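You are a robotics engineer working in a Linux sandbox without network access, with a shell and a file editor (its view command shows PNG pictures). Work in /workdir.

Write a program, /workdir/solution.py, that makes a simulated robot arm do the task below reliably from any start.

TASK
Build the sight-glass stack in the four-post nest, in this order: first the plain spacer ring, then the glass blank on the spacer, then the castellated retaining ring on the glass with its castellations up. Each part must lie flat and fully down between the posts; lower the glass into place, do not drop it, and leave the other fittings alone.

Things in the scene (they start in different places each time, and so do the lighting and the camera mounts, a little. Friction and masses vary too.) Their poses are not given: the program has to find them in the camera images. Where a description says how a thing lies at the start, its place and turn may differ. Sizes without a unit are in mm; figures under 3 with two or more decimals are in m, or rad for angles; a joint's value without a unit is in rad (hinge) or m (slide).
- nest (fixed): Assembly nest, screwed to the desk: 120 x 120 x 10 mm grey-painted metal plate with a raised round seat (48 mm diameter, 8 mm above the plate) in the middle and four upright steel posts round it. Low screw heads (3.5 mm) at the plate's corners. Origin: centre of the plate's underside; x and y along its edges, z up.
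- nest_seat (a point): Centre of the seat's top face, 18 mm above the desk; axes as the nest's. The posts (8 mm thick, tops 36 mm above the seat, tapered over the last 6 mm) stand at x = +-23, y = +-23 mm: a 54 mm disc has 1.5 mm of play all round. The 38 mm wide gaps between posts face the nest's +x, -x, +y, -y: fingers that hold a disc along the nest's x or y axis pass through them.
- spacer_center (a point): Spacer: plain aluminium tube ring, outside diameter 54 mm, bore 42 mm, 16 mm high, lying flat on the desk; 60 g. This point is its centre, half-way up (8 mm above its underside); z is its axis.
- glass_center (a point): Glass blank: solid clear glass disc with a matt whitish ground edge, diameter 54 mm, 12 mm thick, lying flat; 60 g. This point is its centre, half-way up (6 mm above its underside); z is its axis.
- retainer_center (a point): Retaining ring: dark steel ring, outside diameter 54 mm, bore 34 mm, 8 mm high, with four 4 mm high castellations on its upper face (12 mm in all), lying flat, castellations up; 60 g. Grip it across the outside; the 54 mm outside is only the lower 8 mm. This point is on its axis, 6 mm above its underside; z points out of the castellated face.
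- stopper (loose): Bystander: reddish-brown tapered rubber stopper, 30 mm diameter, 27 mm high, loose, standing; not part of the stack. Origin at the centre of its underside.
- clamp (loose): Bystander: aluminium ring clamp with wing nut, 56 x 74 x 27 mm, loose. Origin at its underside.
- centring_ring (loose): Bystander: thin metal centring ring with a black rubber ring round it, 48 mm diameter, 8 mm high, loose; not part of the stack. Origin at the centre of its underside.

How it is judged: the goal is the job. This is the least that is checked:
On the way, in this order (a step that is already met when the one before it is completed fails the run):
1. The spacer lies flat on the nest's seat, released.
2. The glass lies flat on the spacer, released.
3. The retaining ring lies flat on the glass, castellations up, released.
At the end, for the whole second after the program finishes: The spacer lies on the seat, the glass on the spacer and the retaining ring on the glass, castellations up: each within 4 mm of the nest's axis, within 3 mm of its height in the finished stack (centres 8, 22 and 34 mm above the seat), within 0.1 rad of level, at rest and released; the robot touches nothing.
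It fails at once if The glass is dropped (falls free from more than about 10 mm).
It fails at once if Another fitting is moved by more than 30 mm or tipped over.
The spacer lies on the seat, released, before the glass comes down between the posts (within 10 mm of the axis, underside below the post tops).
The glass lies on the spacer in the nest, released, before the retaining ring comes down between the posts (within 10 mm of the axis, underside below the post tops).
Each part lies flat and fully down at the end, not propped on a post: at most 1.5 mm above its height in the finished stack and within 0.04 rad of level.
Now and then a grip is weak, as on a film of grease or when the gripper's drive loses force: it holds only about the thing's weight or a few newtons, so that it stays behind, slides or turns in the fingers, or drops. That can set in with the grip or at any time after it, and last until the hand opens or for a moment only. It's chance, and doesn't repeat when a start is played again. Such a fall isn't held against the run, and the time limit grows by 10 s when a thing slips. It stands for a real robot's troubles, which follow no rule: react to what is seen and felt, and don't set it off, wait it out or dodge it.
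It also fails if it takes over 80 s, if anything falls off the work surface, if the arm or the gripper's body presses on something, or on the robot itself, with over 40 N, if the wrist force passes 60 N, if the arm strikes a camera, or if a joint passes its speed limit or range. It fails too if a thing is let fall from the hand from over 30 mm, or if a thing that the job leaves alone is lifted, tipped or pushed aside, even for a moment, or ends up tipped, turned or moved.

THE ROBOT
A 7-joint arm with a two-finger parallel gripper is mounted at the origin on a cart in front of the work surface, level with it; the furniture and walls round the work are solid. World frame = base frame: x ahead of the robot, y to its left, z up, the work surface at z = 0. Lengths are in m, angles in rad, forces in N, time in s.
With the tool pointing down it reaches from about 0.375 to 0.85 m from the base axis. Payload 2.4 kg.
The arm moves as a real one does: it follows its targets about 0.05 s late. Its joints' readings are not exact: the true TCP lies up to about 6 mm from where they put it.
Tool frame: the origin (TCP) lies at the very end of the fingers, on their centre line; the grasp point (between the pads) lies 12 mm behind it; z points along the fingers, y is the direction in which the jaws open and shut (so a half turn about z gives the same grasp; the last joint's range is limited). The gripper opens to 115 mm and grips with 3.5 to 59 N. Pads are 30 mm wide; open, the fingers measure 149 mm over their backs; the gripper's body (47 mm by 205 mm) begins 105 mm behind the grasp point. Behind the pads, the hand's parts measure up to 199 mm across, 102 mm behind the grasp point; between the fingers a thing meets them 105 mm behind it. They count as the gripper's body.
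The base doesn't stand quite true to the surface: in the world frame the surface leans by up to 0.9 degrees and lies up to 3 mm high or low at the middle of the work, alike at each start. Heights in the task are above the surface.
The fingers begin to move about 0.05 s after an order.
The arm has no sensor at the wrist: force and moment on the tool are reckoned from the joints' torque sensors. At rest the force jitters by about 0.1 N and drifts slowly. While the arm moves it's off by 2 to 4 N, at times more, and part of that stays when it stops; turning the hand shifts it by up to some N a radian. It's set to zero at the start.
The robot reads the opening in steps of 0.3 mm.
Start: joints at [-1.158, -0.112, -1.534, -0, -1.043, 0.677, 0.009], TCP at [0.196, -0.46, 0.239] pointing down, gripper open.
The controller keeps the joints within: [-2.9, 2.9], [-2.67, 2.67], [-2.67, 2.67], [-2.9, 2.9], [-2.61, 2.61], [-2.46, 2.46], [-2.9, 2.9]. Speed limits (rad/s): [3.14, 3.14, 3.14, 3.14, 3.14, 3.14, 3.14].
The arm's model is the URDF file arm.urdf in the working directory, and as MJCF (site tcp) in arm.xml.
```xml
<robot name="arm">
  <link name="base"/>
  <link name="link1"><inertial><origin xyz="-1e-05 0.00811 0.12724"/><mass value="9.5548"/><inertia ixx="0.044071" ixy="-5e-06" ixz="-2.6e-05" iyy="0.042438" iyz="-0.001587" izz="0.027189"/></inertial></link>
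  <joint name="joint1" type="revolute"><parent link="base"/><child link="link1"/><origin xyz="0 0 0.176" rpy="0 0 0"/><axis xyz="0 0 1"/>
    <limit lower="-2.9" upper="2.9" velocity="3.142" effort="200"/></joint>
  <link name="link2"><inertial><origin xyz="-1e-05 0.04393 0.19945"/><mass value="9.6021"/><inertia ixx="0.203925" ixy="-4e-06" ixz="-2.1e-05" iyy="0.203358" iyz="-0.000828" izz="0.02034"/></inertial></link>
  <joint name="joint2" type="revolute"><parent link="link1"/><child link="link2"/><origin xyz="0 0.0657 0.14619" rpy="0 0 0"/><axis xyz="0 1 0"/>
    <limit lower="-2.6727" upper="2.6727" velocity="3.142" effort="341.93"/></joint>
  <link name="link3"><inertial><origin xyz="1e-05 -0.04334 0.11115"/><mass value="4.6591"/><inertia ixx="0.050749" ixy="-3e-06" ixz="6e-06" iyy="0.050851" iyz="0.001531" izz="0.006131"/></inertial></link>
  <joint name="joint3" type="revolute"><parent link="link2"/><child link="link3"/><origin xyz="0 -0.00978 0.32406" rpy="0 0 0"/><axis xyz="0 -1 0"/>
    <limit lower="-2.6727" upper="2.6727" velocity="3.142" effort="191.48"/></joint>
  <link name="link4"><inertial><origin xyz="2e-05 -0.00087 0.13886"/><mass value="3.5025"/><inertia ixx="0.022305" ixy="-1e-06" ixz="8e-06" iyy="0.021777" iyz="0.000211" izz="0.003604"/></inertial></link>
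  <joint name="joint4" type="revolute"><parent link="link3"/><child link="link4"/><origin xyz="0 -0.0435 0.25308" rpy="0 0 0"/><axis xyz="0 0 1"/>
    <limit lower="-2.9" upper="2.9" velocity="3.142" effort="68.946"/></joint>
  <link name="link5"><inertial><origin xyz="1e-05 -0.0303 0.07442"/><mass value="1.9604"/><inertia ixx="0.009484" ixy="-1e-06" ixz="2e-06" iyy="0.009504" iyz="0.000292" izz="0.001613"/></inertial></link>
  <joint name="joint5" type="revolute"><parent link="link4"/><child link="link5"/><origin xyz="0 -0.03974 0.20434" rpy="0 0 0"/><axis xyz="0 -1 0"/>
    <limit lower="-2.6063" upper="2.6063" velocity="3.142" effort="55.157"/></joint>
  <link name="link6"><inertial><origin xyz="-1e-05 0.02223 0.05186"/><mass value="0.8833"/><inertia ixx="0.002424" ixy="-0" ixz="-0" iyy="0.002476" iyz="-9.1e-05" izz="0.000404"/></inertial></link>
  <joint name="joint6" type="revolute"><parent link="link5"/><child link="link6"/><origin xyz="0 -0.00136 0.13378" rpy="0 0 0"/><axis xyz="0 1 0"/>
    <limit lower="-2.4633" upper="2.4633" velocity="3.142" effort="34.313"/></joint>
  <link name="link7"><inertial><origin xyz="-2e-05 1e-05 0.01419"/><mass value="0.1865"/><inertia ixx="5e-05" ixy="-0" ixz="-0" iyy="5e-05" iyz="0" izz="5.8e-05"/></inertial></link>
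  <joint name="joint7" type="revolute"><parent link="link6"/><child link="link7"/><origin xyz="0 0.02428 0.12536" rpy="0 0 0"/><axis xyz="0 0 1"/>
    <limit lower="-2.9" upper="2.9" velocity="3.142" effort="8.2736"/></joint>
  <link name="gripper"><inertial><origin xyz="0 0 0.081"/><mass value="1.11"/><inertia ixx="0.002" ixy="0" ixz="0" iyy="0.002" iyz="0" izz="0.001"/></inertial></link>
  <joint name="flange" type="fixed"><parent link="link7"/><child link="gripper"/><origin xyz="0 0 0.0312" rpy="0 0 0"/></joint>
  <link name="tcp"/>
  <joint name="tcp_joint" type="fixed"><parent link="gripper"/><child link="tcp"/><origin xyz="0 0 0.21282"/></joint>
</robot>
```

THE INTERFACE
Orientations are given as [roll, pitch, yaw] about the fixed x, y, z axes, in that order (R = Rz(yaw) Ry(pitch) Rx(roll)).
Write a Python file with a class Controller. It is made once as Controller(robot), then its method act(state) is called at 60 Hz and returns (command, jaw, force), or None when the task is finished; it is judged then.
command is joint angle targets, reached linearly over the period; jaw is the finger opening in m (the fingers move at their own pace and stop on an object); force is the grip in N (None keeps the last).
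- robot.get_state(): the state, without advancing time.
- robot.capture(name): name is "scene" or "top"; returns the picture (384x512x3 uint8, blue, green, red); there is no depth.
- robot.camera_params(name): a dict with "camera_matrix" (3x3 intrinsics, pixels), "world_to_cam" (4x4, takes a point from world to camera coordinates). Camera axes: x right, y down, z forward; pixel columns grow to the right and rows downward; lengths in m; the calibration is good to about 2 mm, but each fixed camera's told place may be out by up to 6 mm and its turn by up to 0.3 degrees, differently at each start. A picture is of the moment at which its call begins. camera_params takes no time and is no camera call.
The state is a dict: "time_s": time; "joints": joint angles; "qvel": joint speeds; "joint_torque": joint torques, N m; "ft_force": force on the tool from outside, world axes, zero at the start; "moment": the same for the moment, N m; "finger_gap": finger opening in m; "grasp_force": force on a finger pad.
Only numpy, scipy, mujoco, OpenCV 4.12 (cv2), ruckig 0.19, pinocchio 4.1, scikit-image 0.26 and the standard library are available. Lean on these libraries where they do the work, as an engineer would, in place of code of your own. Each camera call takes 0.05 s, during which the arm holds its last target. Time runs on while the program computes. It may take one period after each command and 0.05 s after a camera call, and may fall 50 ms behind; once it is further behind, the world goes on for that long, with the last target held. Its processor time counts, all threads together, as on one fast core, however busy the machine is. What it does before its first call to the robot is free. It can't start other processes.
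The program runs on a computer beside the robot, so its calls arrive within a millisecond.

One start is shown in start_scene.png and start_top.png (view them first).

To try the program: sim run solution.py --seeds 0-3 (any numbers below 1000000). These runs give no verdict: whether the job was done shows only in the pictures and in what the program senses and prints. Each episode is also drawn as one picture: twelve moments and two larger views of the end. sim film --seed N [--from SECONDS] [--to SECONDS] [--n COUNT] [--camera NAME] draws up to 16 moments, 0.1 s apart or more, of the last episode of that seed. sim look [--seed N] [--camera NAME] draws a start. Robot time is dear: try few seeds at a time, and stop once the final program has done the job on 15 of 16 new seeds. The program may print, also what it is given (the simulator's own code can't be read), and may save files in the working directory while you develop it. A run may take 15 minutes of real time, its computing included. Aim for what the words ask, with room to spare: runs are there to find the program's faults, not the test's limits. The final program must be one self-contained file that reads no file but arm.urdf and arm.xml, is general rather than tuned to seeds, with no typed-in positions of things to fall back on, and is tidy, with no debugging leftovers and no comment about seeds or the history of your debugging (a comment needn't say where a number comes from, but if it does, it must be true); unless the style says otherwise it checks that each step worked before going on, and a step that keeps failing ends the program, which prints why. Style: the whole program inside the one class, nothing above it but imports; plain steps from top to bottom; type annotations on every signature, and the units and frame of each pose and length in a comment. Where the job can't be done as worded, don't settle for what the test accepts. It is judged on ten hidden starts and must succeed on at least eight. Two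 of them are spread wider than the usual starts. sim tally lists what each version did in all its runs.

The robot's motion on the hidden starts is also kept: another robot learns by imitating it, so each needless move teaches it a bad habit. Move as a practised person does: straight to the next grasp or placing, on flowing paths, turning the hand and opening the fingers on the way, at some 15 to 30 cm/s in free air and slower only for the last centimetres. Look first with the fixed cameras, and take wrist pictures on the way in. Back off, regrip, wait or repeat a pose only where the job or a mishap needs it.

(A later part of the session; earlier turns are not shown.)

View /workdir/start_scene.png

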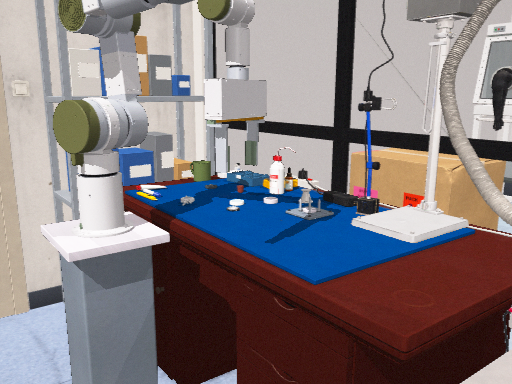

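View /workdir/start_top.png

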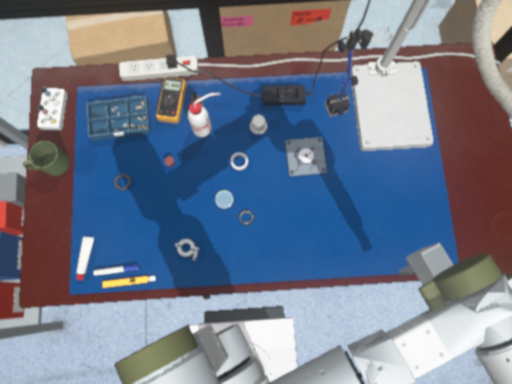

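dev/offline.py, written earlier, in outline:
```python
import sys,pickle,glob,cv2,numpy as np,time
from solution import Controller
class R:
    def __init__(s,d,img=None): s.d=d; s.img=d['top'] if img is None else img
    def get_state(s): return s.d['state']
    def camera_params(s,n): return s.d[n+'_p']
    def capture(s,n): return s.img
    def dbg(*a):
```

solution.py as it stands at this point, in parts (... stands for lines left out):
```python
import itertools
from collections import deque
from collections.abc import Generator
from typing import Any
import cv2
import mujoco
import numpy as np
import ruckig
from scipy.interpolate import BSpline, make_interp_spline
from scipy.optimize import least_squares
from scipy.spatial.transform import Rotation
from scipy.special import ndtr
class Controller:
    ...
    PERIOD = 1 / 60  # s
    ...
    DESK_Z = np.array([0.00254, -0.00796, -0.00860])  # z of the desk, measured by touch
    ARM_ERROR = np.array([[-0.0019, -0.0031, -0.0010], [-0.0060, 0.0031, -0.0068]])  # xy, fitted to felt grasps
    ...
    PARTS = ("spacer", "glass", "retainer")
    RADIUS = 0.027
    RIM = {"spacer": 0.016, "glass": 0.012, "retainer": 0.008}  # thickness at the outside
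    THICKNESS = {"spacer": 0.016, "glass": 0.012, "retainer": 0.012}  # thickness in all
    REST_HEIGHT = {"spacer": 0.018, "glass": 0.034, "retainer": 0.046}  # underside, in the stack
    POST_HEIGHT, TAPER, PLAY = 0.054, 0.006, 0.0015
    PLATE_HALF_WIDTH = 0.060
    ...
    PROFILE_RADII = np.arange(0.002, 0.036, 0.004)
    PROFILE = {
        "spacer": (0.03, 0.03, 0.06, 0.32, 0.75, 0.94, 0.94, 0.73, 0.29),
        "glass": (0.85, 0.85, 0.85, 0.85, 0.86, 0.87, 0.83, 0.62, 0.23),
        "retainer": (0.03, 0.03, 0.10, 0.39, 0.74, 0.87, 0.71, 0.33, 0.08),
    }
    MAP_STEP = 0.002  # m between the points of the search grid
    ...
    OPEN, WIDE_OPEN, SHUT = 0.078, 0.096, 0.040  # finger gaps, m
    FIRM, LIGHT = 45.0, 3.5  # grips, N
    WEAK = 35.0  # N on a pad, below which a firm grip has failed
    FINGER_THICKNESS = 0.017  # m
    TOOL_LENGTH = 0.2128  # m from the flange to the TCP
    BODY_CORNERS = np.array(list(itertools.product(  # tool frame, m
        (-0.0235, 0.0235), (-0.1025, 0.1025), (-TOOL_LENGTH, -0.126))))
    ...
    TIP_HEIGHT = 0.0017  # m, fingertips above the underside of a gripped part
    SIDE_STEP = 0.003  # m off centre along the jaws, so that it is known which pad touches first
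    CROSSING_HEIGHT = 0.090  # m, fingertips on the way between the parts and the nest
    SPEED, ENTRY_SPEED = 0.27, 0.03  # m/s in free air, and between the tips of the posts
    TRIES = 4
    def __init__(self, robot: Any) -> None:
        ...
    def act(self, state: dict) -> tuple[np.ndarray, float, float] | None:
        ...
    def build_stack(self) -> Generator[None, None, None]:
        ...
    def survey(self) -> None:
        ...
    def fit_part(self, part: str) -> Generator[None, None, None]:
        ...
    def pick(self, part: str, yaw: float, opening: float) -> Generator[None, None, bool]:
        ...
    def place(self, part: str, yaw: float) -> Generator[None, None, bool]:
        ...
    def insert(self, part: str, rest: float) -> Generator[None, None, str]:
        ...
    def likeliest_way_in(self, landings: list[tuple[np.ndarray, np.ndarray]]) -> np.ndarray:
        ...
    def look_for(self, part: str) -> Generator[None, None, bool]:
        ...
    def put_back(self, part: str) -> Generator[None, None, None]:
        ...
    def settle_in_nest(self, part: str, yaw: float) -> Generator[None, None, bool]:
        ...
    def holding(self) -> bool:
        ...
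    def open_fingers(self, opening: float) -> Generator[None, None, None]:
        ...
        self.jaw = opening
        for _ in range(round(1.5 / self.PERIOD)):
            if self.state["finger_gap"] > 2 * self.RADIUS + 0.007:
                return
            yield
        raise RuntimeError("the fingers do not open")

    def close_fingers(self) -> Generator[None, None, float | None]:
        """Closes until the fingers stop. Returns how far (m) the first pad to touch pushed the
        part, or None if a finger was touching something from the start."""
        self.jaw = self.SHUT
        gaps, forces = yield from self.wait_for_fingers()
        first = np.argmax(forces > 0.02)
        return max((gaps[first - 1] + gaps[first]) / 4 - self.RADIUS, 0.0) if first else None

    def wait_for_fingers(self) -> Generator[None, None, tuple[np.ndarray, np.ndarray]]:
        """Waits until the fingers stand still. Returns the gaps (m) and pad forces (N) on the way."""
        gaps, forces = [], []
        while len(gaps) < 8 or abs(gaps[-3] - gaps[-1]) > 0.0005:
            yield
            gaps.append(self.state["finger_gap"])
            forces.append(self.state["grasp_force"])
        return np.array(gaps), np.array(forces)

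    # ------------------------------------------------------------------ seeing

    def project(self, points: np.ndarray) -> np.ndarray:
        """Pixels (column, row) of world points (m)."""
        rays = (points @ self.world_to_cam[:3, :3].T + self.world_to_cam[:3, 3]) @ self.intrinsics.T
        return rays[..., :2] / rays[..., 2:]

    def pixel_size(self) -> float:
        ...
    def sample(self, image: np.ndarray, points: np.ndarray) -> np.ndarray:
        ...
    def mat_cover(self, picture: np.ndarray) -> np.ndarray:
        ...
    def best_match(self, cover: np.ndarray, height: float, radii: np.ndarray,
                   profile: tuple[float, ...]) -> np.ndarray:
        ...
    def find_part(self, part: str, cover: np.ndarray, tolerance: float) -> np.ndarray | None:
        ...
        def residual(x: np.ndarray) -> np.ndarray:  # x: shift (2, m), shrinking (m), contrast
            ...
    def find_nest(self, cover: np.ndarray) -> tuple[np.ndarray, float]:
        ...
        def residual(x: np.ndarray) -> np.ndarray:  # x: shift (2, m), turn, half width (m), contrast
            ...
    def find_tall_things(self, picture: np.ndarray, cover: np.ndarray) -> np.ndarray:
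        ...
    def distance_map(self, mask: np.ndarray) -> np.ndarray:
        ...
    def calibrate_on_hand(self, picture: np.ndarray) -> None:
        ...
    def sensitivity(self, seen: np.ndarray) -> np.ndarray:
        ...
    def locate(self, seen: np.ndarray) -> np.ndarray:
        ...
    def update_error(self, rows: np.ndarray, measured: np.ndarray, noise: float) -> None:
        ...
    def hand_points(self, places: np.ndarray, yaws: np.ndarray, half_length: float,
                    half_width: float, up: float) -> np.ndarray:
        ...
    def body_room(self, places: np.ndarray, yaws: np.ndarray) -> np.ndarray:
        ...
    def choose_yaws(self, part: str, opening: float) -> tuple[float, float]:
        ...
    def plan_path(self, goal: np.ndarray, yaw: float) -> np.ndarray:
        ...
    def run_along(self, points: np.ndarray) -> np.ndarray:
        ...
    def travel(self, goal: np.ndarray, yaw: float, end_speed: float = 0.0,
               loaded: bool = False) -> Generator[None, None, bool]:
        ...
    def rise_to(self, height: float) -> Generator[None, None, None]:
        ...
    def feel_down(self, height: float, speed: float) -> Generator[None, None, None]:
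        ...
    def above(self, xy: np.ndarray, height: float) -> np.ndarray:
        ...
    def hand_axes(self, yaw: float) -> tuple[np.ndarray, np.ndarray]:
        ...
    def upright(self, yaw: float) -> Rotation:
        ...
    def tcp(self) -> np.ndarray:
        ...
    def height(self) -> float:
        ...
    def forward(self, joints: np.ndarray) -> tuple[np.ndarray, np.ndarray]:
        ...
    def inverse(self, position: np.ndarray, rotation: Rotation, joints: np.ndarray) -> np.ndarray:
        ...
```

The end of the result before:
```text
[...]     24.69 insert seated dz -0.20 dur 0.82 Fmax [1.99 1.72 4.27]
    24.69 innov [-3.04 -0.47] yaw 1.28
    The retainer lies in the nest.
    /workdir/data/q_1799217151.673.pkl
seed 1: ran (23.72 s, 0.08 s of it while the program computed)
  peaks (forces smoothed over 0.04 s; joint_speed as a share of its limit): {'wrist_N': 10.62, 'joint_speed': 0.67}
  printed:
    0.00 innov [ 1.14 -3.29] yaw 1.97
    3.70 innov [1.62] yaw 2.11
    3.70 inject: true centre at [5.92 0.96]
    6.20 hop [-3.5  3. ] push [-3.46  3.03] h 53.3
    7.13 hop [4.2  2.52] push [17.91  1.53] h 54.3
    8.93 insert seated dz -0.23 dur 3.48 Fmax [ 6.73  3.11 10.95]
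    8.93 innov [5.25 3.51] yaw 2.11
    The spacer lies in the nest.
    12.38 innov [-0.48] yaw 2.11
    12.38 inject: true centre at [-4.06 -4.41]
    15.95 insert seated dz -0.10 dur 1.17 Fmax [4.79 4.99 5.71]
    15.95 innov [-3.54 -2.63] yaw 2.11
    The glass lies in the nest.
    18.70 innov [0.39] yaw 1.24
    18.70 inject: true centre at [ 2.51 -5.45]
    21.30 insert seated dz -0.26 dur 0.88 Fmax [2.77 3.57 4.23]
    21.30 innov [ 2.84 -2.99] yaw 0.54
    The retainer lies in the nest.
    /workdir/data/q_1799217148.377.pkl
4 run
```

```bash
cd /workdir; cat > dev/truth.py <<'E'
import sys; sys.path.insert(0,'dev')
from offline import *
from scipy.optimize import least_squares
def edges(d):
    c=Controller(R(d)); b,g,r=cv2.split(d['top'].astype(np.float32)); f=(b-r)/(b+r+1); out=[]
    # (point, inward normal)
    S=[((x,.505),(0,-1)) for x in np.linspace(.46,.6,8)]+[((x,.505),(0,-1)) for x in np.linspace(.78,.86,5)]+[((x,-.66),(0,1)) for x in np.linspace(.42,.6,10)]+[((.27,y),(1,0)) for y in np.linspace(-.4,.45,18)]
    for p,n in S:
        s=np.linspace(-.03,.03,121); P=np.array(p)+s[:,None]*n; v=c.sample(f,c.above(P[None],0))[0]; gr=np.convolve(np.gradient(v),np.ones(5),'same'); gr[:8]=gr[-8:]=0; k=np.argmax(gr); w=gr[max(k-7,0):k+8].clip(0)**2
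        out.append(s[max(k-7,0):k+8]@w/w.sum())
    return c,S,np.array(out)
def truths(runs):
    E=[edges(d) for d in runs]; M=np.array([e[2] for e in E]); mu=np.median(M,0); 
    for it in range(3):
      X=[];Rs=[]
      for (c,S,o) in E:
        A=np.array([np.array(n)@c.sensitivity(c.above(np.array(p),0))[:,:6] for p,n in S]); sc=np.array([.004]*3+[.003]*3)
        f=least_squares(lambda x:np.r_[(A@(x*sc)+(o-mu))/.0003,x*.7],np.zeros(6),loss='soft_l1'); X.append(f.x*sc); Rs.append(f.fun[:-6]*.3)
      mu=mu+np.median(Rs,0)*1e-3
    return np.array(X),np.array(Rs),E
if __name__=='__main__':
    np.set_printoptions(precision=2)
    runs=[pickle.load(open(f,'rb')) for f in sorted(glob.glob('data/q_*'))]
    X,Rs,E=truths(runs); print(np.median([e[2] for e in E],0)*1e3)
    for d,x,r,e in zip(runs,X,Rs,E):
        h=d['ev'][0]; print(x*1e3,'res',np.median(np.abs(r)).round(2),'hand',h['m']*1e3,'hand-pred',(h['m']-h['rows'][:,:6]@x)*1e3)
E
python dev/truth.py
```

```text
[  2.06   2.37   2.41   2.4    2.24   1.54   2.5    1.94   4.34   4.19   4.72   5.07   4.4  -21.59 -21.4  -21.2  -22.06 -22.01 -21.87 -22.76 -22.75 -22.66 -22.94 -13.3
 -13.04 -12.72 -12.76 -13.33 -12.27 -12.2  -11.94 -11.68 -11.25 -10.9  -10.54  -9.93 -10.49  -8.53  -5.74  -5.06  -8.75]
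[4.07 0.11 5.74 0.27 2.05 3.13] res 0.3 hand [-0.14  1.43] hand-pred [-3.74  3.18]
[ 2.43 -0.43 -1.06 -0.39  4.86  0.29] res 0.22 hand [-6.57  4.29] hand-pred [-4.42  4.64]
[ 5.9  -0.43  6.53 -0.66 -0.04  5.71] res 0.17 hand [ 4.57 -0.43] hand-pred [-3.74  3.36]
[-2.91  2.32  3.14  1.72 -2.51 -2.33] res 0.27 hand [-3.71  9.29] hand-pred [-2.35  6.4 ]
[ 2.72  2.11  0.72  0.87  2.27 -4.07] res 0.19 hand [-3.14  6.43] hand-pred [-2.2   3.77]
[ 7.49  0.46  1.49  0.19  6.47 -3.13] res 0.28 hand [-3.    4.14] hand-pred [-3.28  4.12]
[ 0.04 -1.18  3.18 -0.86 -0.02  0.69] res 0.27 hand [-2.14  2.14] hand-pred [-2.59  5.54]
[-9.77 -1.21 -0.86 -0.36 -3.09  2.31] res 0.2 hand [-8.43  1.  ] hand-pred [-2.46  2.21]
[-4.99  1.15 -0.93  0.48 -4.79  1.21] res 0.33 hand [-1.14  6.29] hand-pred [-1.12  4.25]
[ 8.07  1.16  2.13  0.66 -1.33 -0.54] res 0.17 hand [3.14 3.86] hand-pred [-6.04  2.93]
[ 1.08 -0.39 -1.21 -0.41  3.37  0.67] res 0.26 hand [-4.29  2.57] hand-pred [-2.45  2.87]
[ 5.04 -2.7   3.72 -2.72  0.42  0.23] res 0.27 hand [ 1.14 -3.29] hand-pred [-3.71  3.95]
[-9.77 -1.21 -0.86 -0.36 -3.09  2.31] res 0.2 hand [-8.43  1.  ] hand-pred [-2.46  2.21]
[ 1.08 -0.39 -1.21 -0.41  3.37  0.67] res 0.26 hand [-4.29  2.57] hand-pred [-2.45  2.87]
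[ 8.07  1.16  2.13  0.66 -1.33 -0.54] res 0.17 hand [3.14 3.86] hand-pred [-6.04  2.93]
```

```bash
cd /workdir; cat > dev/res.py <<'E'
import sys; sys.path.insert(0,'dev')
from truth import *
np.set_printoptions(precision=2)
runs=[pickle.load(open(f,'rb')) for f in sorted(glob.glob('data/q_*'))]
X,Rs,E=truths(runs)
for d,x in zip(runs,X):
    print('--',d['ev'][0]['m']*1e3,'nest',d['nest'][:2],d.get('inj'))
    for e in d['ev'][1:]:
        rows,m=e['rows'],np.array(e['m']); arm=lambda p:e['arm']@np.r_[1,p[:2]]
        if len(m)==1: a=rows[:,:2]; print('   push',e['seen'][:2],a[0],(m+a@arm(e['seen'])-rows[:,:6]@x)*1e3)
        else:
            O=np.eye(2)-rows[:,:2]; print('      seat',e['noise'],(m+arm(e['nest'])-O@arm(e['seen'])-rows[:,:6]@x)*1e3)
E
python dev/res.py
```

```text
-- [-0.14  1.43] nest [ 0.56 -0.14] None
   push [ 0.57 -0.01] [ 0.97 -0.26] [-6.25]
      seat 0.001 [-5.67  2.08]
   push [0.41 0.12] [ 0.97 -0.26] [-4.52]
      seat 0.001 [-6.04  2.68]
   push [0.53 0.26] [ 0.91 -0.42] [-2.87]
      seat 0.001 [-5.55  4.82]
-- [-6.57  4.29] nest [ 0.4  -0.24] None
   push [0.65 0.14] [0.47 0.88] [-4.74]
      seat 0.001 [-2.25 -2.64]
   push [0.54 0.22] [0.47 0.88] [-6.99]
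      seat 0.001 [-2.82 -2.08]
   push [0.48 0.12] [0.47 0.88] [-5.04]
      seat 0.001 [-2.14 -2.24]
-- [ 4.57 -0.43] nest [ 0.57 -0.29] None
   push [0.51 0.04] [0.49 0.87] [-5.7]
      seat 0.001 [-3.41 -3.25]
   push [0.57 0.36] [0.49 0.87] [-5.2]
      seat 0.001 [-5.77 -1.64]
   push [0.58 0.15] [0.49 0.87] [-6.14]
      seat 0.001 [-4.18 -2.45]
-- [-3.71  9.29] nest [ 0.54 -0.36] None
   push [0.59 0.33] [0.99 0.1 ] [-8.79]
   push [ 0.62 -0.01] [0.99 0.1 ] [-9.13]
      seat 0.001 [-6.45  2.21]
   push [0.53 0.08] [0.99 0.1 ] [-7.86]
      seat 0.001 [-6.52  3.01]
-- [-3.14  6.43] nest [ 0.53 -0.31] None
   push [0.58 0.07] [0.23 0.97] [-2.84]
      seat 0.001 [ 0.31 -1.15]
   push [0.58 0.22] [0.15 0.99] [-4.08]
      seat 0.001 [ 0.33 -0.46]
   push [ 0.61 -0.02] [0.15 0.99] [-0.22]
      seat 0.001 [ 0.95 -0.34]
-- [-3.    4.14] nest [ 0.56 -0.12] None
   push [0.44 0.2 ] [ 0.95 -0.32] [-5.37]
      seat 0.001 [-4.    4.78]
   push [0.65 0.12] [0.93 0.36] [-7.07]
   push [0.49 0.11] [ 0.95 -0.32] [-6.02]
      seat 0.001 [-5.22  3.28]
-- [-2.14  2.14] nest [ 0.66 -0.19] None
   push [0.67 0.16] [0.86 0.51] [-8.35]
      seat 0.0004 [-4.79  0.64]
-- [-8.43  1.  ] nest [ 0.52 -0.32] None
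   push [0.4  0.19] [-0.32  0.95] [-1.79]
-- [-1.14  6.29] nest [ 0.63 -0.14] None
   push [0.67 0.12] [0.91 0.42] [-7.52]
      seat 0.0004 [-6.86 -0.02]
-- [3.14 3.86] nest [ 0.45 -0.38] None
   push [0.47 0.33] [-0.84  0.54] [2.75]
-- [-4.29  2.57] nest [ 0.53 -0.2 ] None
   push [0.45 0.14] [ 1.   -0.03] [-3.84]
-- [ 1.14 -3.29] nest [ 0.62 -0.16] True
   push [ 0.45 -0.05] [0.86 0.51] [-4.88]
      seat 0.0012 [-5.73  1.2 ]
   push [0.58 0.22] [0.86 0.51] [-6.79]
      seat 0.0012 [-5.32  1.38]
   push [0.71 0.01] [ 0.94 -0.33] [-6.31]
      seat 0.0012 [-4.12  4.59]
-- [-8.43  1.  ] nest [ 0.52 -0.32] True
   push [0.4  0.19] [-0.32  0.95] [-0.58]
   push [ 0.68 -0.07] [-0.32  0.95] [3.42]
      seat 0.0012 [0.08 8.17]
   push [0.57 0.26] [-0.32  0.95] [-1.98]
      seat 0.0012 [2.52 7.45]
-- [-4.29  2.57] nest [ 0.53 -0.2 ] True
   push [0.45 0.14] [ 1.   -0.03] [-5.56]
      seat 0.0012 [-3.9   7.93]
   push [0.57 0.1 ] [ 0.96 -0.28] [-4.6]
      seat 0.0012 [-5.66  9.27]
   push [0.57 0.27] [ 0.96 -0.28] [-5.13]
      seat 0.0012 [-1.74  6.36]
-- [3.14 3.86] nest [ 0.45 -0.37] True
   push [0.47 0.33] [-0.84  0.54] [3.93]
      seat 0.0012 [-2.31  8.42]
   push [0.44 0.18] [-0.84  0.54] [5.9]
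      seat 0.0012 [-3.75  9.11]
   push [ 0.54 -0.07] [-0.84  0.54] [8.17]
      seat 0.0012 [-6.53  6.67]
```

```bash
cd /workdir; python - <<'E'
s=open('solution.py').read()
a=s.index("    def close_fingers("); b=s.index("    # ------------------------------------------------------------------ seeing")
s=s[:a]+'''    def close_fingers(self) -> Generator[None, None, float | None]:
        """Closes gently until a pad touches, then grips. Returns how far (m) off centre that pad
        met the part, or None if a finger was touching something from the start."""
        free = self.state["grasp_force"] < 0.01
        while self.state["grasp_force"] < 0.01 and self.jaw > self.SHUT:
            self.jaw -= 0.055 * self.PERIOD
            yield
        off_centre = max(self.state["finger_gap"] / 2 - self.RADIUS, 0.0)
        self.jaw = self.SHUT
        yield from self.wait_for_fingers()
        return off_centre if free else None

    def wait_for_fingers(self) -> Generator[None, None, None]:
        gaps: list[float] = []  # m
        while len(gaps) < 7 or abs(gaps[-3] - gaps[-1]) > 0.0005:
            yield
            gaps.append(self.state["finger_gap"])

'''+s[b:]
open('solution.py','w').write(s)
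E
cat > dev/cal_tail.py <<'E'

_D=Controller
class Controller(_D):
    def build_stack(self):
        self.survey(); self.meas=[]
        seen=dict(self.seen); items=[('nest',self.nest,0.024,0.0125)]+[(p,seen[p],0.027,0.002) for p in sorted(seen,key=lambda p:seen[p][1])]
        for name,p,rad,h in items:
            self.part=None; y0=(self.nest_yaw-1.5)%(np.pi/2)+1.5; yaws=[y0,y0+np.pi/2]
            if name!='nest':
                occ=self.occupied.copy(); cv2.circle(occ,self.project(p).round().astype(int),12,0,-1); dist=self.distance_map(occ); ys=np.arange(1.5,3.07,.1); o=self.above(p[:2],0)
                room=lambda y:np.minimum(np.min([self.sample(dist,self.hand_points(o,y,.066,.015,u)) for u in(0,.025)],axis=(0,2)),self.body_room(o,y))
                r1,r2=room(ys),room(ys+np.pi/2); k=np.argmax(np.minimum(r1,r2).clip(-1,.012)); yaws=[y for y,r in((ys[k],r1[k]),(ys[k]+np.pi/2,r2[k])) if r>.005]
            if len(yaws)==2 and abs(yaws[1]-self.yaw)<abs(yaws[0]-self.yaw): yaws=yaws[::-1]
            for i,y in enumerate(yaws):
                across=self.hand_axes(y)[1]; aim=self.locate(p)+(.006 if name!='nest' else .005)*across; self.jaw=.088; self.grip=self.LIGHT
                if i: yield from self.rise_to(.03 if name!='nest' else .065)
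                yield from self.travel(self.above(aim,.03 if name!='nest' else .065),y,0.0 if i else .04)
                yield from self.feel_down(h,.05)
                if self.height()>h+.004 or self.state['grasp_force']>0: self.say('blocked',name); continue
                while self.state['grasp_force']<.01 and self.jaw>.04:
                    self.jaw-=.055/60; tcp=self.tcp(); yield
                off=self.state['finger_gap']/2-rad; self.jaw=.088
                m=across@(tcp[:2]-p[:2])-off; rows=across[None]@self.sensitivity(p)
                self.meas.append(dict(name=name,p=p,across=across,rows=rows,m=m+across@self.ARM_ERROR@np.r_[1,p[:2]],off=off))
                self.say(name,p[:2],across,f'off {off*1e3:.2f} innov',(m-rows@self.error)*1e3); _C.update_error(self,rows,np.array([m]),.0008)
                for _ in range(12): yield
        pickle.dump(dict(meas=self.meas,ev=self.ev,top=self.robot.pics[0][1],top_p=self.robot.camera_params('top'),state=self.log[0]),open(f'/workdir/data/c_{_t.time():.3f}.pkl','wb'))
E
cat solution.py dev/tail.py dev/cal_tail.py | sed "s#data/q_#data/x_#" > dev/calrun.py; sim run dev/calrun.py --seeds 9,11,13,14,15,16 | grep -v drawn | tee -a dev/runs.txt
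```

```text
seed 9: ran (30.32 s, 0.08 s of it while the program computed)
  peaks (forces smoothed over 0.04 s; joint_speed as a share of its limit): {'wrist_N': 4.12, 'joint_speed': 0.57}
  printed:
    0.00 innov [-8.43  1.  ] yaw 1.97
    4.17 nest [ 0.52 -0.32] [0.95 0.32] off 3.67 innov [1.53]
    8.37 WEAK 0.0 0.0553 0.0124
    8.45 nest [ 0.52 -0.32] [-0.32  0.95] off 1.34 innov [3.54]
    8.45 weak over 1.26 0.0507 0.0124
    11.97 glass [ 0.68 -0.07] [-0.42  0.91] off 6.56 innov [-0.48]
    15.20 glass [ 0.68 -0.07] [0.91 0.42] off 8.48 innov [-2.41]
    19.07 spacer [0.4  0.19] [0.99 0.13] off 6.56 innov [-0.46]
    22.32 spacer [0.4  0.19] [-0.13  0.99] off 8.07 innov [-1.92]
    25.43 retainer [0.57 0.26] [-0.5   0.86] off 7.11 innov [-0.96]
    28.77 retainer [0.57 0.26] [0.86 0.5 ] off 5.74 innov [0.41]
    /workdir/data/x_1799217278.607.pkl
seed 11: ran (21.12 s, 0.09 s of it while the program computed)
  peaks (forces smoothed over 0.04 s; joint_speed as a share of its limit): {'wrist_N': 2.75, 'joint_speed': 0.57}
  printed:
    0.00 innov [3.14 3.86] yaw 1.97
    3.91 WEAK 0.0 0.0553 0.0125
    4.01 weak over 0.0 0.0499 0.0125
    4.03 nest [ 0.45 -0.37] [0.54 0.84] off 0.52 innov [4.65]
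    8.19 nest [ 0.45 -0.37] [-0.84  0.54] off 4.63 innov [0.14]
    11.78 retainer [ 0.54 -0.07] [0.07 1.  ] off 8.07 innov [-2.01]
    15.16 retainer [ 0.54 -0.07] [ 1.   -0.07] off 4.78 innov [1.38]
    19.57 glass [0.44 0.18] [-0.8  0.6] off 7.52 innov [-1.68]
    /workdir/data/x_1799217271.752.pkl
seed 13: ran (23.5 s, 0.08 s of it while the program computed)
  peaks (forces smoothed over 0.04 s; joint_speed as a share of its limit): {'wrist_N': 3.85, 'joint_speed': 0.69}
  printed:
    0.00 innov [-4.29  2.57] yaw 1.97
    4.40 nest [ 0.53 -0.2 ] [0.28 0.96] off 4.08 innov [1.17]
    8.60 WEAK 0.0 0.0553 0.0124
    8.68 nest [ 0.53 -0.2 ] [-0.96  0.28] off 1.34 innov [3.46]
    8.68 weak over 1.28 0.0507 0.0124
    12.20 glass [0.57 0.1 ] [0.07 1.  ] off 8.48 innov [-2.35]
    15.57 glass [0.57 0.1 ] [ 1.   -0.07] off 5.20 innov [0.91]
    18.70 retainer [0.57 0.27] [ 1.   -0.07] off 5.74 innov [0.4]
    21.95 retainer [0.57 0.27] [0.07 1.  ] off 8.07 innov [-1.91]
    /workdir/data/x_1799217273.248.pkl
seed 14: ran (30.35 s, 0.07 s of it while the program computed)
  peaks (forces smoothed over 0.04 s; joint_speed as a share of its limit): {'wrist_N': 4.24, 'joint_speed': 0.57}
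  printed:
    0.00 innov [-2.14 -2.43] yaw 1.97
    4.07 WEAK 0.0 0.0553 0.0125
    4.08 nest [ 0.5  -0.35] [0.91 0.42] off 3.26 innov [1.83]
    4.08 weak over 1.18 0.0545 0.0124
    8.28 WEAK 0.0 0.0553 0.0124
    8.30 nest [ 0.5  -0.35] [-0.42  0.91] off 3.26 innov [1.68]
    8.30 weak over 0.05 0.0545 0.0124
    12.03 retainer [0.59 0.02] [0.07 1.  ] off 9.44 innov [-3.37]
    15.42 retainer [0.59 0.02] [ 1.   -0.07] off 4.78 innov [1.37]
    18.35 spacer [0.55 0.13] [1.   0.03] off 5.74 innov [0.39]
    21.60 spacer [0.55 0.13] [-0.03  1.  ] off 8.07 innov [-1.94]
    25.38 glass [0.56 0.42] [-0.42  0.91] off -0.15 innov [6.16]
    28.80 glass [0.56 0.42] [0.91 0.42] off 3.41 innov [2.53]
    /workdir/data/x_1799217280.042.pkl
seed 15: ran (22.92 s, 0.1 s of it while the program computed)
  peaks (forces smoothed over 0.04 s; joint_speed as a share of its limit): {'wrist_N': 4.37, 'joint_speed': 0.64}
  printed:
    0.00 innov [-2.57  1.29] yaw 1.97
    4.20 WEAK 0.0 0.0553 0.0125
    4.22 nest [ 0.52 -0.32] [0.52 0.86] off 3.26 innov [1.7]
    4.22 weak over 1.16 0.0545 0.0125
    8.38 nest [ 0.52 -0.32] [-0.86  0.52] off 4.63 innov [0.11]
    11.77 glass [ 0.57 -0.06] [0.07 1.  ] off 8.07 innov [-2.02]
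    15.08 glass [ 0.57 -0.06] [ 1.   -0.07] off 6.15 innov [0.01]
    18.12 spacer [0.59 0.07] [ 1.   -0.07] off 5.20 innov [0.94]
    21.37 spacer [0.59 0.07] [0.07 1.  ] off 8.07 innov [-2.04]
    /workdir/data/x_1799217294.963.pkl
seed 16: ran (30.2 s, 0.08 s of it while the program computed)
  peaks (forces smoothed over 0.04 s; joint_speed as a share of its limit): {'wrist_N': 3.75, 'joint_speed': 0.69}
  printed:
    0.00 innov [1. 8.] yaw 1.97
    4.53 WEAK 0.0 0.0553 0.0125
    4.58 nest [ 0.59 -0.24] [0.18 0.98] off 2.30 innov [2.64]
    4.58 weak over 2.03 0.0526 0.0125
    8.78 WEAK 0.0 0.0553 0.0125
    8.82 nest [ 0.59 -0.24] [-0.98  0.18] off 2.71 innov [2.08]
    8.82 weak over 0.21 0.0534 0.0124
    12.35 retainer [0.64 0.02] [0.07 1.  ] off 7.52 innov [-1.48]
    15.73 retainer [0.64 0.02] [ 1.   -0.07] off 4.37 innov [1.75]
    18.77 spacer [0.56 0.12] [ 1.   -0.07] off 5.20 innov [0.82]
    22.03 spacer [0.56 0.12] [0.07 1.  ] off 7.52 innov [-1.48]
    25.33 glass [0.51 0.35] [0.24 0.97] off 7.11 innov [-0.81]
    28.65 glass [0.51 0.35] [-0.97  0.24] off 6.15 innov [-0.53]
    /workdir/data/x_1799217301.524.pkl
6 run
```

```bash
cd /workdir; cat > dev/cal2.py <<'E'
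import pickle,glob,numpy as np,sys
np.set_printoptions(precision=2,suppress=True,linewidth=170)
runs=[pickle.load(open(f,'rb')) for f in sorted(glob.glob('data/c_*'))]
def fit(phi,prior,st,sr,sp,sh,show=False,extra=(1,1,1)):
  R=[]; n=2*len(prior)
  for d in runs:
    e=d['ev'][0]; H=[e['rows']]; G=[np.c_[np.zeros((2,n+2)),np.eye(2),np.zeros((2,2))]]; z=list(e['m']); s=[sh]*2; k=['h','h']
    for m in d['meas']:
      if m['off']<0: continue
      ne=m['name']=='nest'; H.append(m['rows']); G.append(np.r_[np.kron(m['across'],phi(m['p'])),ne,not ne,0,0,ne*m['across']][None]); z.append(m['m']); s.append(sp); k.append(m['name'][0])
    H=np.vstack(H); R.append((H@np.diag(np.square([st]*3+[sr]*3+[0]*2))@H.T+np.diag(np.square(s)),np.vstack(G),np.array(z),k))
  P0=np.diag(1/np.square(np.r_[prior,prior,[.003*extra[0]]*2,[.005*extra[1]]*2,[.002*extra[2]]*2])); N=P0.copy(); b=0
  for S,G,z,_ in R: W=np.linalg.inv(S); N=N+G.T@W@G; b=b+G.T@W@z
  x=np.linalg.solve(N,b); ll=-.5*x@P0@x-.5*np.linalg.slogdet(N)[1]+.5*np.linalg.slogdet(P0)[1]
  for S,G,z,k in R:
    r=z-G@x; ll+=-.5*r@np.linalg.solve(S,r)-.5*np.linalg.slogdet(S)[1]
    C=np.linalg.cholesky(S); v=np.linalg.solve(C,r)*np.diag(C)*1e3
    if show: print(' '.join(f'{a}{b:+.1f}' for a,b in zip(k,v)))
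  return ll,x*1e3,np.sqrt(np.diag(np.linalg.inv(N)))*1e3
aff=lambda p:np.array([1,p[0]-.55,p[1]]); pa=[.01,.02,.02]
quad=lambda p:np.array([1,p[0]-.55,p[1],(p[0]-.55)**2,(p[0]-.55)*p[1],p[1]**2]); pq=pa+[.02]*3
cub=lambda p:np.r_[quad(p),p[1]**3]; pc=pq+[.05]
if __name__=='__main__':
 for sp in (.0003,.0005,.0007,.001):
  for ex in((1,1,1),(1,1,1e-3)): print(sp,ex,[round(fit(f,p,.0035,.0025,sp,.0007,extra=ex)[0],1) for f,p in((aff,pa),(quad,pq),(cub,pc))])
 for f,p in((aff,pa),(quad,pq),(cub,pc)):
  ll,x,s=fit(f,p,.0035,.0025,.0005,.0007,True,(1,1,1e-3)); print(x,'\n',s)
E
python dev/cal2.py; python - <<'E'
import pickle,glob,cv2,numpy as np
d=[pickle.load(open(f,'rb')) for f in sorted(glob.glob('/workdir/data/c_*'))]
d=[x for x in d if abs(x['ev'][0]['m'][1]+.00243)<1e-4][0]
cv2.imwrite('/workdir/m.png',cv2.resize(d['top'][80:300,50:400],None,fx=4,fy=4,interpolation=cv2.INTER_CUBIC))
E
```

View /workdir/m.png

```text
0.0003 (1, 1, 1) [np.float64(301.1), np.float64(302.2), np.float64(302.3)]
0.0003 (1, 1, 0.001) [np.float64(295.8), np.float64(303.2), np.float64(303.2)]
0.0005 (1, 1, 1) [np.float64(300.9), np.float64(300.5), np.float64(299.7)]
0.0005 (1, 1, 0.001) [np.float64(300.4), np.float64(301.5), np.float64(300.6)]
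0.0007 (1, 1, 1) [np.float64(298.0), np.float64(297.3), np.float64(296.3)]
0.0007 (1, 1, 0.001) [np.float64(298.4), np.float64(298.1), np.float64(297.1)]
0.001 (1, 1, 1) [np.float64(293.3), np.float64(292.5), np.float64(291.6)]
0.001 (1, 1, 0.001) [np.float64(293.9), np.float64(293.1), np.float64(292.2)]
h+4.9 h+2.2 n+2.1 n-1.3 r-0.1 r+0.1 g-0.0
h-2.5 h+0.7 n-1.1 n+2.0 g+0.3 g-0.1 r-0.1 r-0.6
h-6.6 h-0.9 n-0.1 n+1.4 g+0.9 g-0.5 s-0.1 s+0.1 r-0.4 r+0.5
h-0.3 h-4.2 n-0.2 n-0.2 r-0.5 r+1.4 s-0.0 s-0.7 g+2.3
h-0.8 h-0.5 n-0.6 n-1.6 g+0.5 g-1.2 s+0.6 s-0.9
h+2.8 h+6.3 n-0.2 n+0.7 r+0.6 r+0.3 s-0.0 s-0.3 g+0.2 g+0.9
[-4.74 -4.61  0.63 -2.46  5.85 -9.    1.55 -0.25 -1.8   1.8   0.   -0.  ] 
 [1.92 2.6  1.21 1.88 2.91 1.72 0.4  0.25 1.66 1.76 0.   0.  ]
h+4.9 h+1.9 n+1.1 n-1.0 r+0.4 r+1.0 g-0.7
h-2.5 h+0.5 n-0.5 n+1.9 g-0.3 g-0.3 r-1.0 r-0.5
h-6.7 h-1.2 n+0.1 n+1.1 g+0.6 g-0.6 s-0.4 s+0.3 r+0.2 r+0.0
h-0.4 h-4.5 n-0.4 n-0.5 r-0.0 r+1.3 s-0.1 s-0.5 g+0.8
h-0.8 h-0.8 n-0.9 n-1.4 g+0.4 g-0.8 s+0.5 s-0.4
h+2.8 h+6.0 n+0.1 n+0.9 r+0.3 r+0.4 s-0.1 s-0.3 g+0.2 g+0.4
[ -5.77  -2.84   0.9   -1.59   7.32  12.08  -2.85   3.74 -12.52  -3.75  -0.61   5.09   0.9    0.64  -1.76   2.1    0.    -0.  ] 
 [ 1.96  2.95  1.29 15.85 13.66  5.05  1.89  3.34  2.1  16.34 12.46  4.54  0.5   0.41  1.66  1.77  0.    0.  ]
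h+4.9 h+1.9 n+1.2 n-0.9 r+0.0 r+1.0 g-0.5
h-2.5 h+0.5 n-0.8 n+1.9 g+0.3 g-0.3 r-0.9 r-0.4
h-6.7 h-1.2 n+0.2 n+1.1 g+0.6 g-0.6 s-0.3 s+0.3 r+0.1 r+0.0
h-0.4 h-4.5 n-0.3 n-0.4 r-0.2 r+1.3 s-0.0 s-0.4 g+0.6
h-0.8 h-0.8 n-0.8 n-1.4 g+0.1 g-0.8 s+0.5 s-0.2
h+2.8 h+6.0 n+0.2 n+0.8 r+0.4 r+0.4 s-0.1 s-0.2 g-0.0 g+0.1
[ -5.78  -3.46   0.5   -3.06   9.17  10.92   2.26  -2.76   1.68 -14.94  -0.61   9.51   3.64  26.66   0.86   0.66  -1.77   2.09  -0.    -0.  ] 
 [ 1.96  3.54  2.18 15.93 15.1   5.47 18.43  1.89  3.66  2.73 16.57 14.44  4.71 19.5   0.5   0.42  1.66  1.77  0.    0.  ]
```

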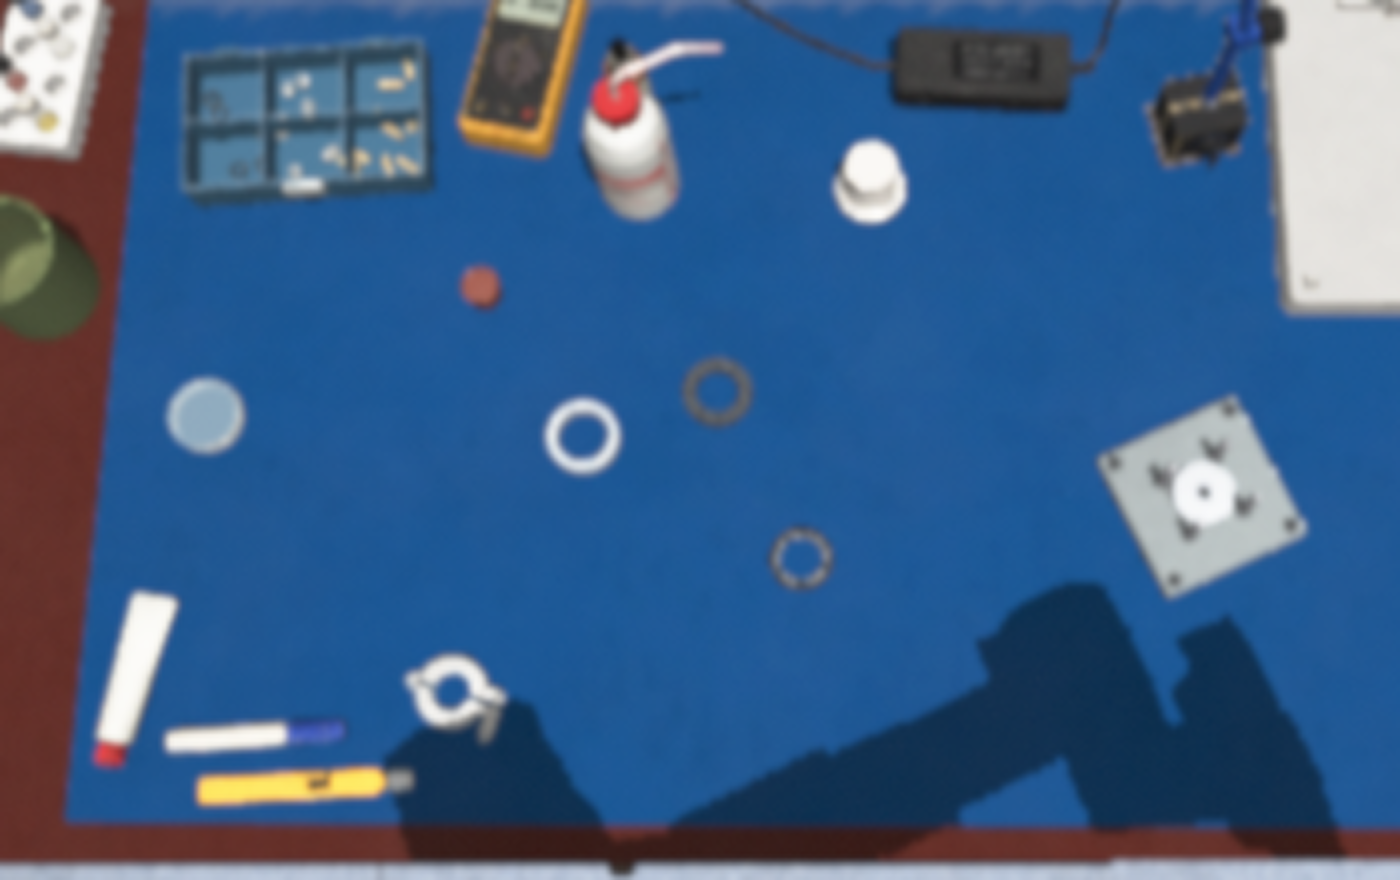

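```bash
cd /workdir; cat > dev/cal3.py <<'E'
import pickle,glob,numpy as np,sys
np.set_printoptions(precision=2,suppress=True,linewidth=170)
runs=[pickle.load(open(f,'rb')) for f in sorted(glob.glob('data/c_*'))]
def feats(p,d):
    T=np.array(d['top_p']['world_to_cam']); c=T[:3,:3]@p+T[:3,3]; n=c[:2]/c[2]; dd=T[:3,:3].T@np.r_[n*(n@n),0]*c[2]; ray=T[:3,:3].T@c; dist=dd[:2]-ray[:2]/ray[2]*dd[2]
    x,y=p[0]-.55,p[1]; r=np.hypot(*p[:2]); u=p[:2]/r; t=np.array([-u[1],u[0]]); I=np.eye(2)
    return dict(c=I*.01,aff=np.c_[I*x,I*y]*.01,sim=np.array([[x,-y],[y,x]])*.01,dist=dist[:,None]*.1,rad=np.c_[u,t]*.004,quad=np.c_[I*x*x,I*x*y,I*y*y]*.015)
def fit(keys,sp,bn,show=False,st=.0035,sr=.0025):
  R=[]; Phi=lambda p,d:np.hstack([feats(p,d)[k] for k in keys]); n=Phi(runs[0]['meas'][0]['p'],runs[0]).shape[1]
  for d in runs:
    e=d['ev'][0]; H=[e['rows']]; G=[np.c_[np.zeros((2,n+2)),np.eye(2)*.005]]; z=list(e['m']); s=[.0007]*2; k=['h','h']
    for m in d['meas']:
      if m['off']<0: continue
      ne=m['name']=='nest'; H.append(m['rows']); G.append(np.r_[m['across']@Phi(m['p'],d),ne*bn,.0005,0,0][None]); z.append(m['m']-.0003); s.append(sp); k.append(m['name'][0])
    H=np.vstack(H); R.append((H@np.diag(np.square([st]*3+[sr]*3+[0]*2))@H.T+np.diag(np.square(s)),np.vstack(G),np.array(z),k))
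  N=np.eye(n+4); b=0
  for S,G,z,_ in R: W=np.linalg.inv(S); N=N+G.T@W@G; b=b+G.T@W@z
  x=np.linalg.solve(N,b); ll=-.5*x@x-.5*np.linalg.slogdet(N)[1]
  for S,G,z,k in R:
    r=z-G@x; ll+=-.5*r@np.linalg.solve(S,r)-.5*np.linalg.slogdet(S)[1]
    C=np.linalg.cholesky(S); v=np.linalg.solve(C,r)*np.diag(C)*1e3
    if show: print(' '.join(f'{a}{b:+.1f}' for a,b in zip(k,v)))
  if show:
    print('x',x,'b',x[n]*bn*1e3,.3+x[n+1]*.5,'hand',x[-2:]*5)
    for y in(-.35,-.2,0,.2,.4): print(y,[(Phi(np.array([xx,y,0]),runs[0])@x[:n]*1e3).round(1).tolist() for xx in(.42,.55,.68)])
  return ll
for keys in (['c','aff'],['c','sim'],['c','sim','dist'],['c','aff','dist'],['c','sim','rad'],['c','sim','dist','rad'],['c','aff','quad'],['c','aff','quad','dist']):
  print(keys,[round(fit(keys,sp,bn),1) for sp in(.0003,.0005) for bn in(1e-5,.001)])
fit(['c','aff','quad'],.0004,.0005,True); fit(['c','sim','dist','rad'],.0004,.0005,True)
E
python dev/cal3.py
```

```text
['c', 'aff'] [np.float64(283.8), np.float64(298.8), np.float64(298.8), np.float64(303.7)]
['c', 'sim'] [np.float64(277.8), np.float64(290.3), np.float64(298.2), np.float64(302.6)]
['c', 'sim', 'dist'] [np.float64(284.4), np.float64(291.5), np.float64(300.2), np.float64(302.6)]
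['c', 'aff', 'dist'] [np.float64(296.3), np.float64(302.0), np.float64(302.8), np.float64(304.7)]
['c', 'sim', 'rad'] [np.float64(311.1), np.float64(311.3), np.float64(310.0), np.float64(310.0)]
['c', 'sim', 'dist', 'rad'] [np.float64(313.6), np.float64(312.6), np.float64(310.5), np.float64(309.9)]
['c', 'aff', 'quad'] [np.float64(309.1), np.float64(308.6), np.float64(307.1), np.float64(306.7)]
['c', 'aff', 'quad', 'dist'] [np.float64(309.5), np.float64(309.0), np.float64(306.6), np.float64(306.2)]
h+4.9 h+1.9 n+1.1 n-0.9 r+0.3 r+1.0 g-0.7
h-2.5 h+0.5 n-0.5 n+2.0 g-0.3 g-0.2 r-0.9 r-0.5
h-6.7 h-1.2 n+0.1 n+1.1 g+0.6 g-0.7 s-0.2 s+0.3 r+0.2 r+0.1
h-0.4 h-4.5 n-0.4 n-0.5 r-0.0 r+1.3 s-0.2 s-0.5 g+0.8
h-0.8 h-0.7 n-0.9 n-1.4 g+0.4 g-0.9 s+0.5 s-0.4
h+2.7 h+6.0 n+0.1 n+0.9 r+0.3 r+0.4 s-0.1 s-0.3 g+0.2 g+0.5
x [-0.57 -0.28 -0.27  0.35  0.1  -1.25 -0.07 -0.26  0.53 -0.05  0.8   0.34  0.45  0.65 -0.35  0.4 ] b 0.22412090501569826 0.6225351849320877 hand [-1.74  2.02]
-0.35 [[-3.9, 1.6], [-4.6, 2.2], [-5.3, 2.6]]
-0.2 [[-4.9, -0.7], [-5.4, -0.1], [-6.0, 0.3]]
0 [[-5.3, -3.3], [-5.7, -2.8], [-6.0, -2.4]]
0.2 [[-4.9, -5.6], [-5.0, -5.1], [-5.2, -4.7]]
0.4 [[-3.5, -7.5], [-3.4, -7.0], [-3.3, -6.7]]
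h+5.1 h+1.9 n+1.2 n-1.2 r-0.1 r+0.7 g-0.1
h-2.3 h+0.5 n-1.0 n+1.9 g+0.6 g-0.1 r-0.8 r-0.4
h-6.5 h-1.2 n+0.3 n+1.1 g+0.9 g-0.7 s-0.1 s+0.3 r-0.2 r+0.4
h-0.2 h-4.5 n-0.1 n-0.4 r-0.2 r+1.2 s-0.1 s-0.4 g+0.9
h-0.6 h-0.8 n-0.8 n-1.4 g+0.1 g-0.8 s+0.6 s-0.1
h+3.0 h+6.0 n+0.3 n+1.1 r+0.4 r+0.7 s+0.0 s-0.3 g-0.4 g+0.0
x [ 0.13 -0.31 -0.3  -0.1   0.41 -1.82  0.1   0.33  0.63 -0.39  0.41] b 0.16591883967355123 0.6133698074739308 hand [-1.96  2.04]
-0.35 [[-4.3, 2.4], [-5.0, 1.6], [-5.4, 0.8]]
-0.2 [[-5.0, 1.0], [-5.6, 0.3], [-6.1, -0.3]]
0 [[-5.7, -2.6], [-6.0, -2.7], [-6.3, -2.8]]
0.2 [[-5.1, -5.9], [-5.5, -5.4], [-5.8, -5.0]]
0.4 [[-4.1, -6.6], [-4.4, -6.1], [-4.5, -5.5]]
```

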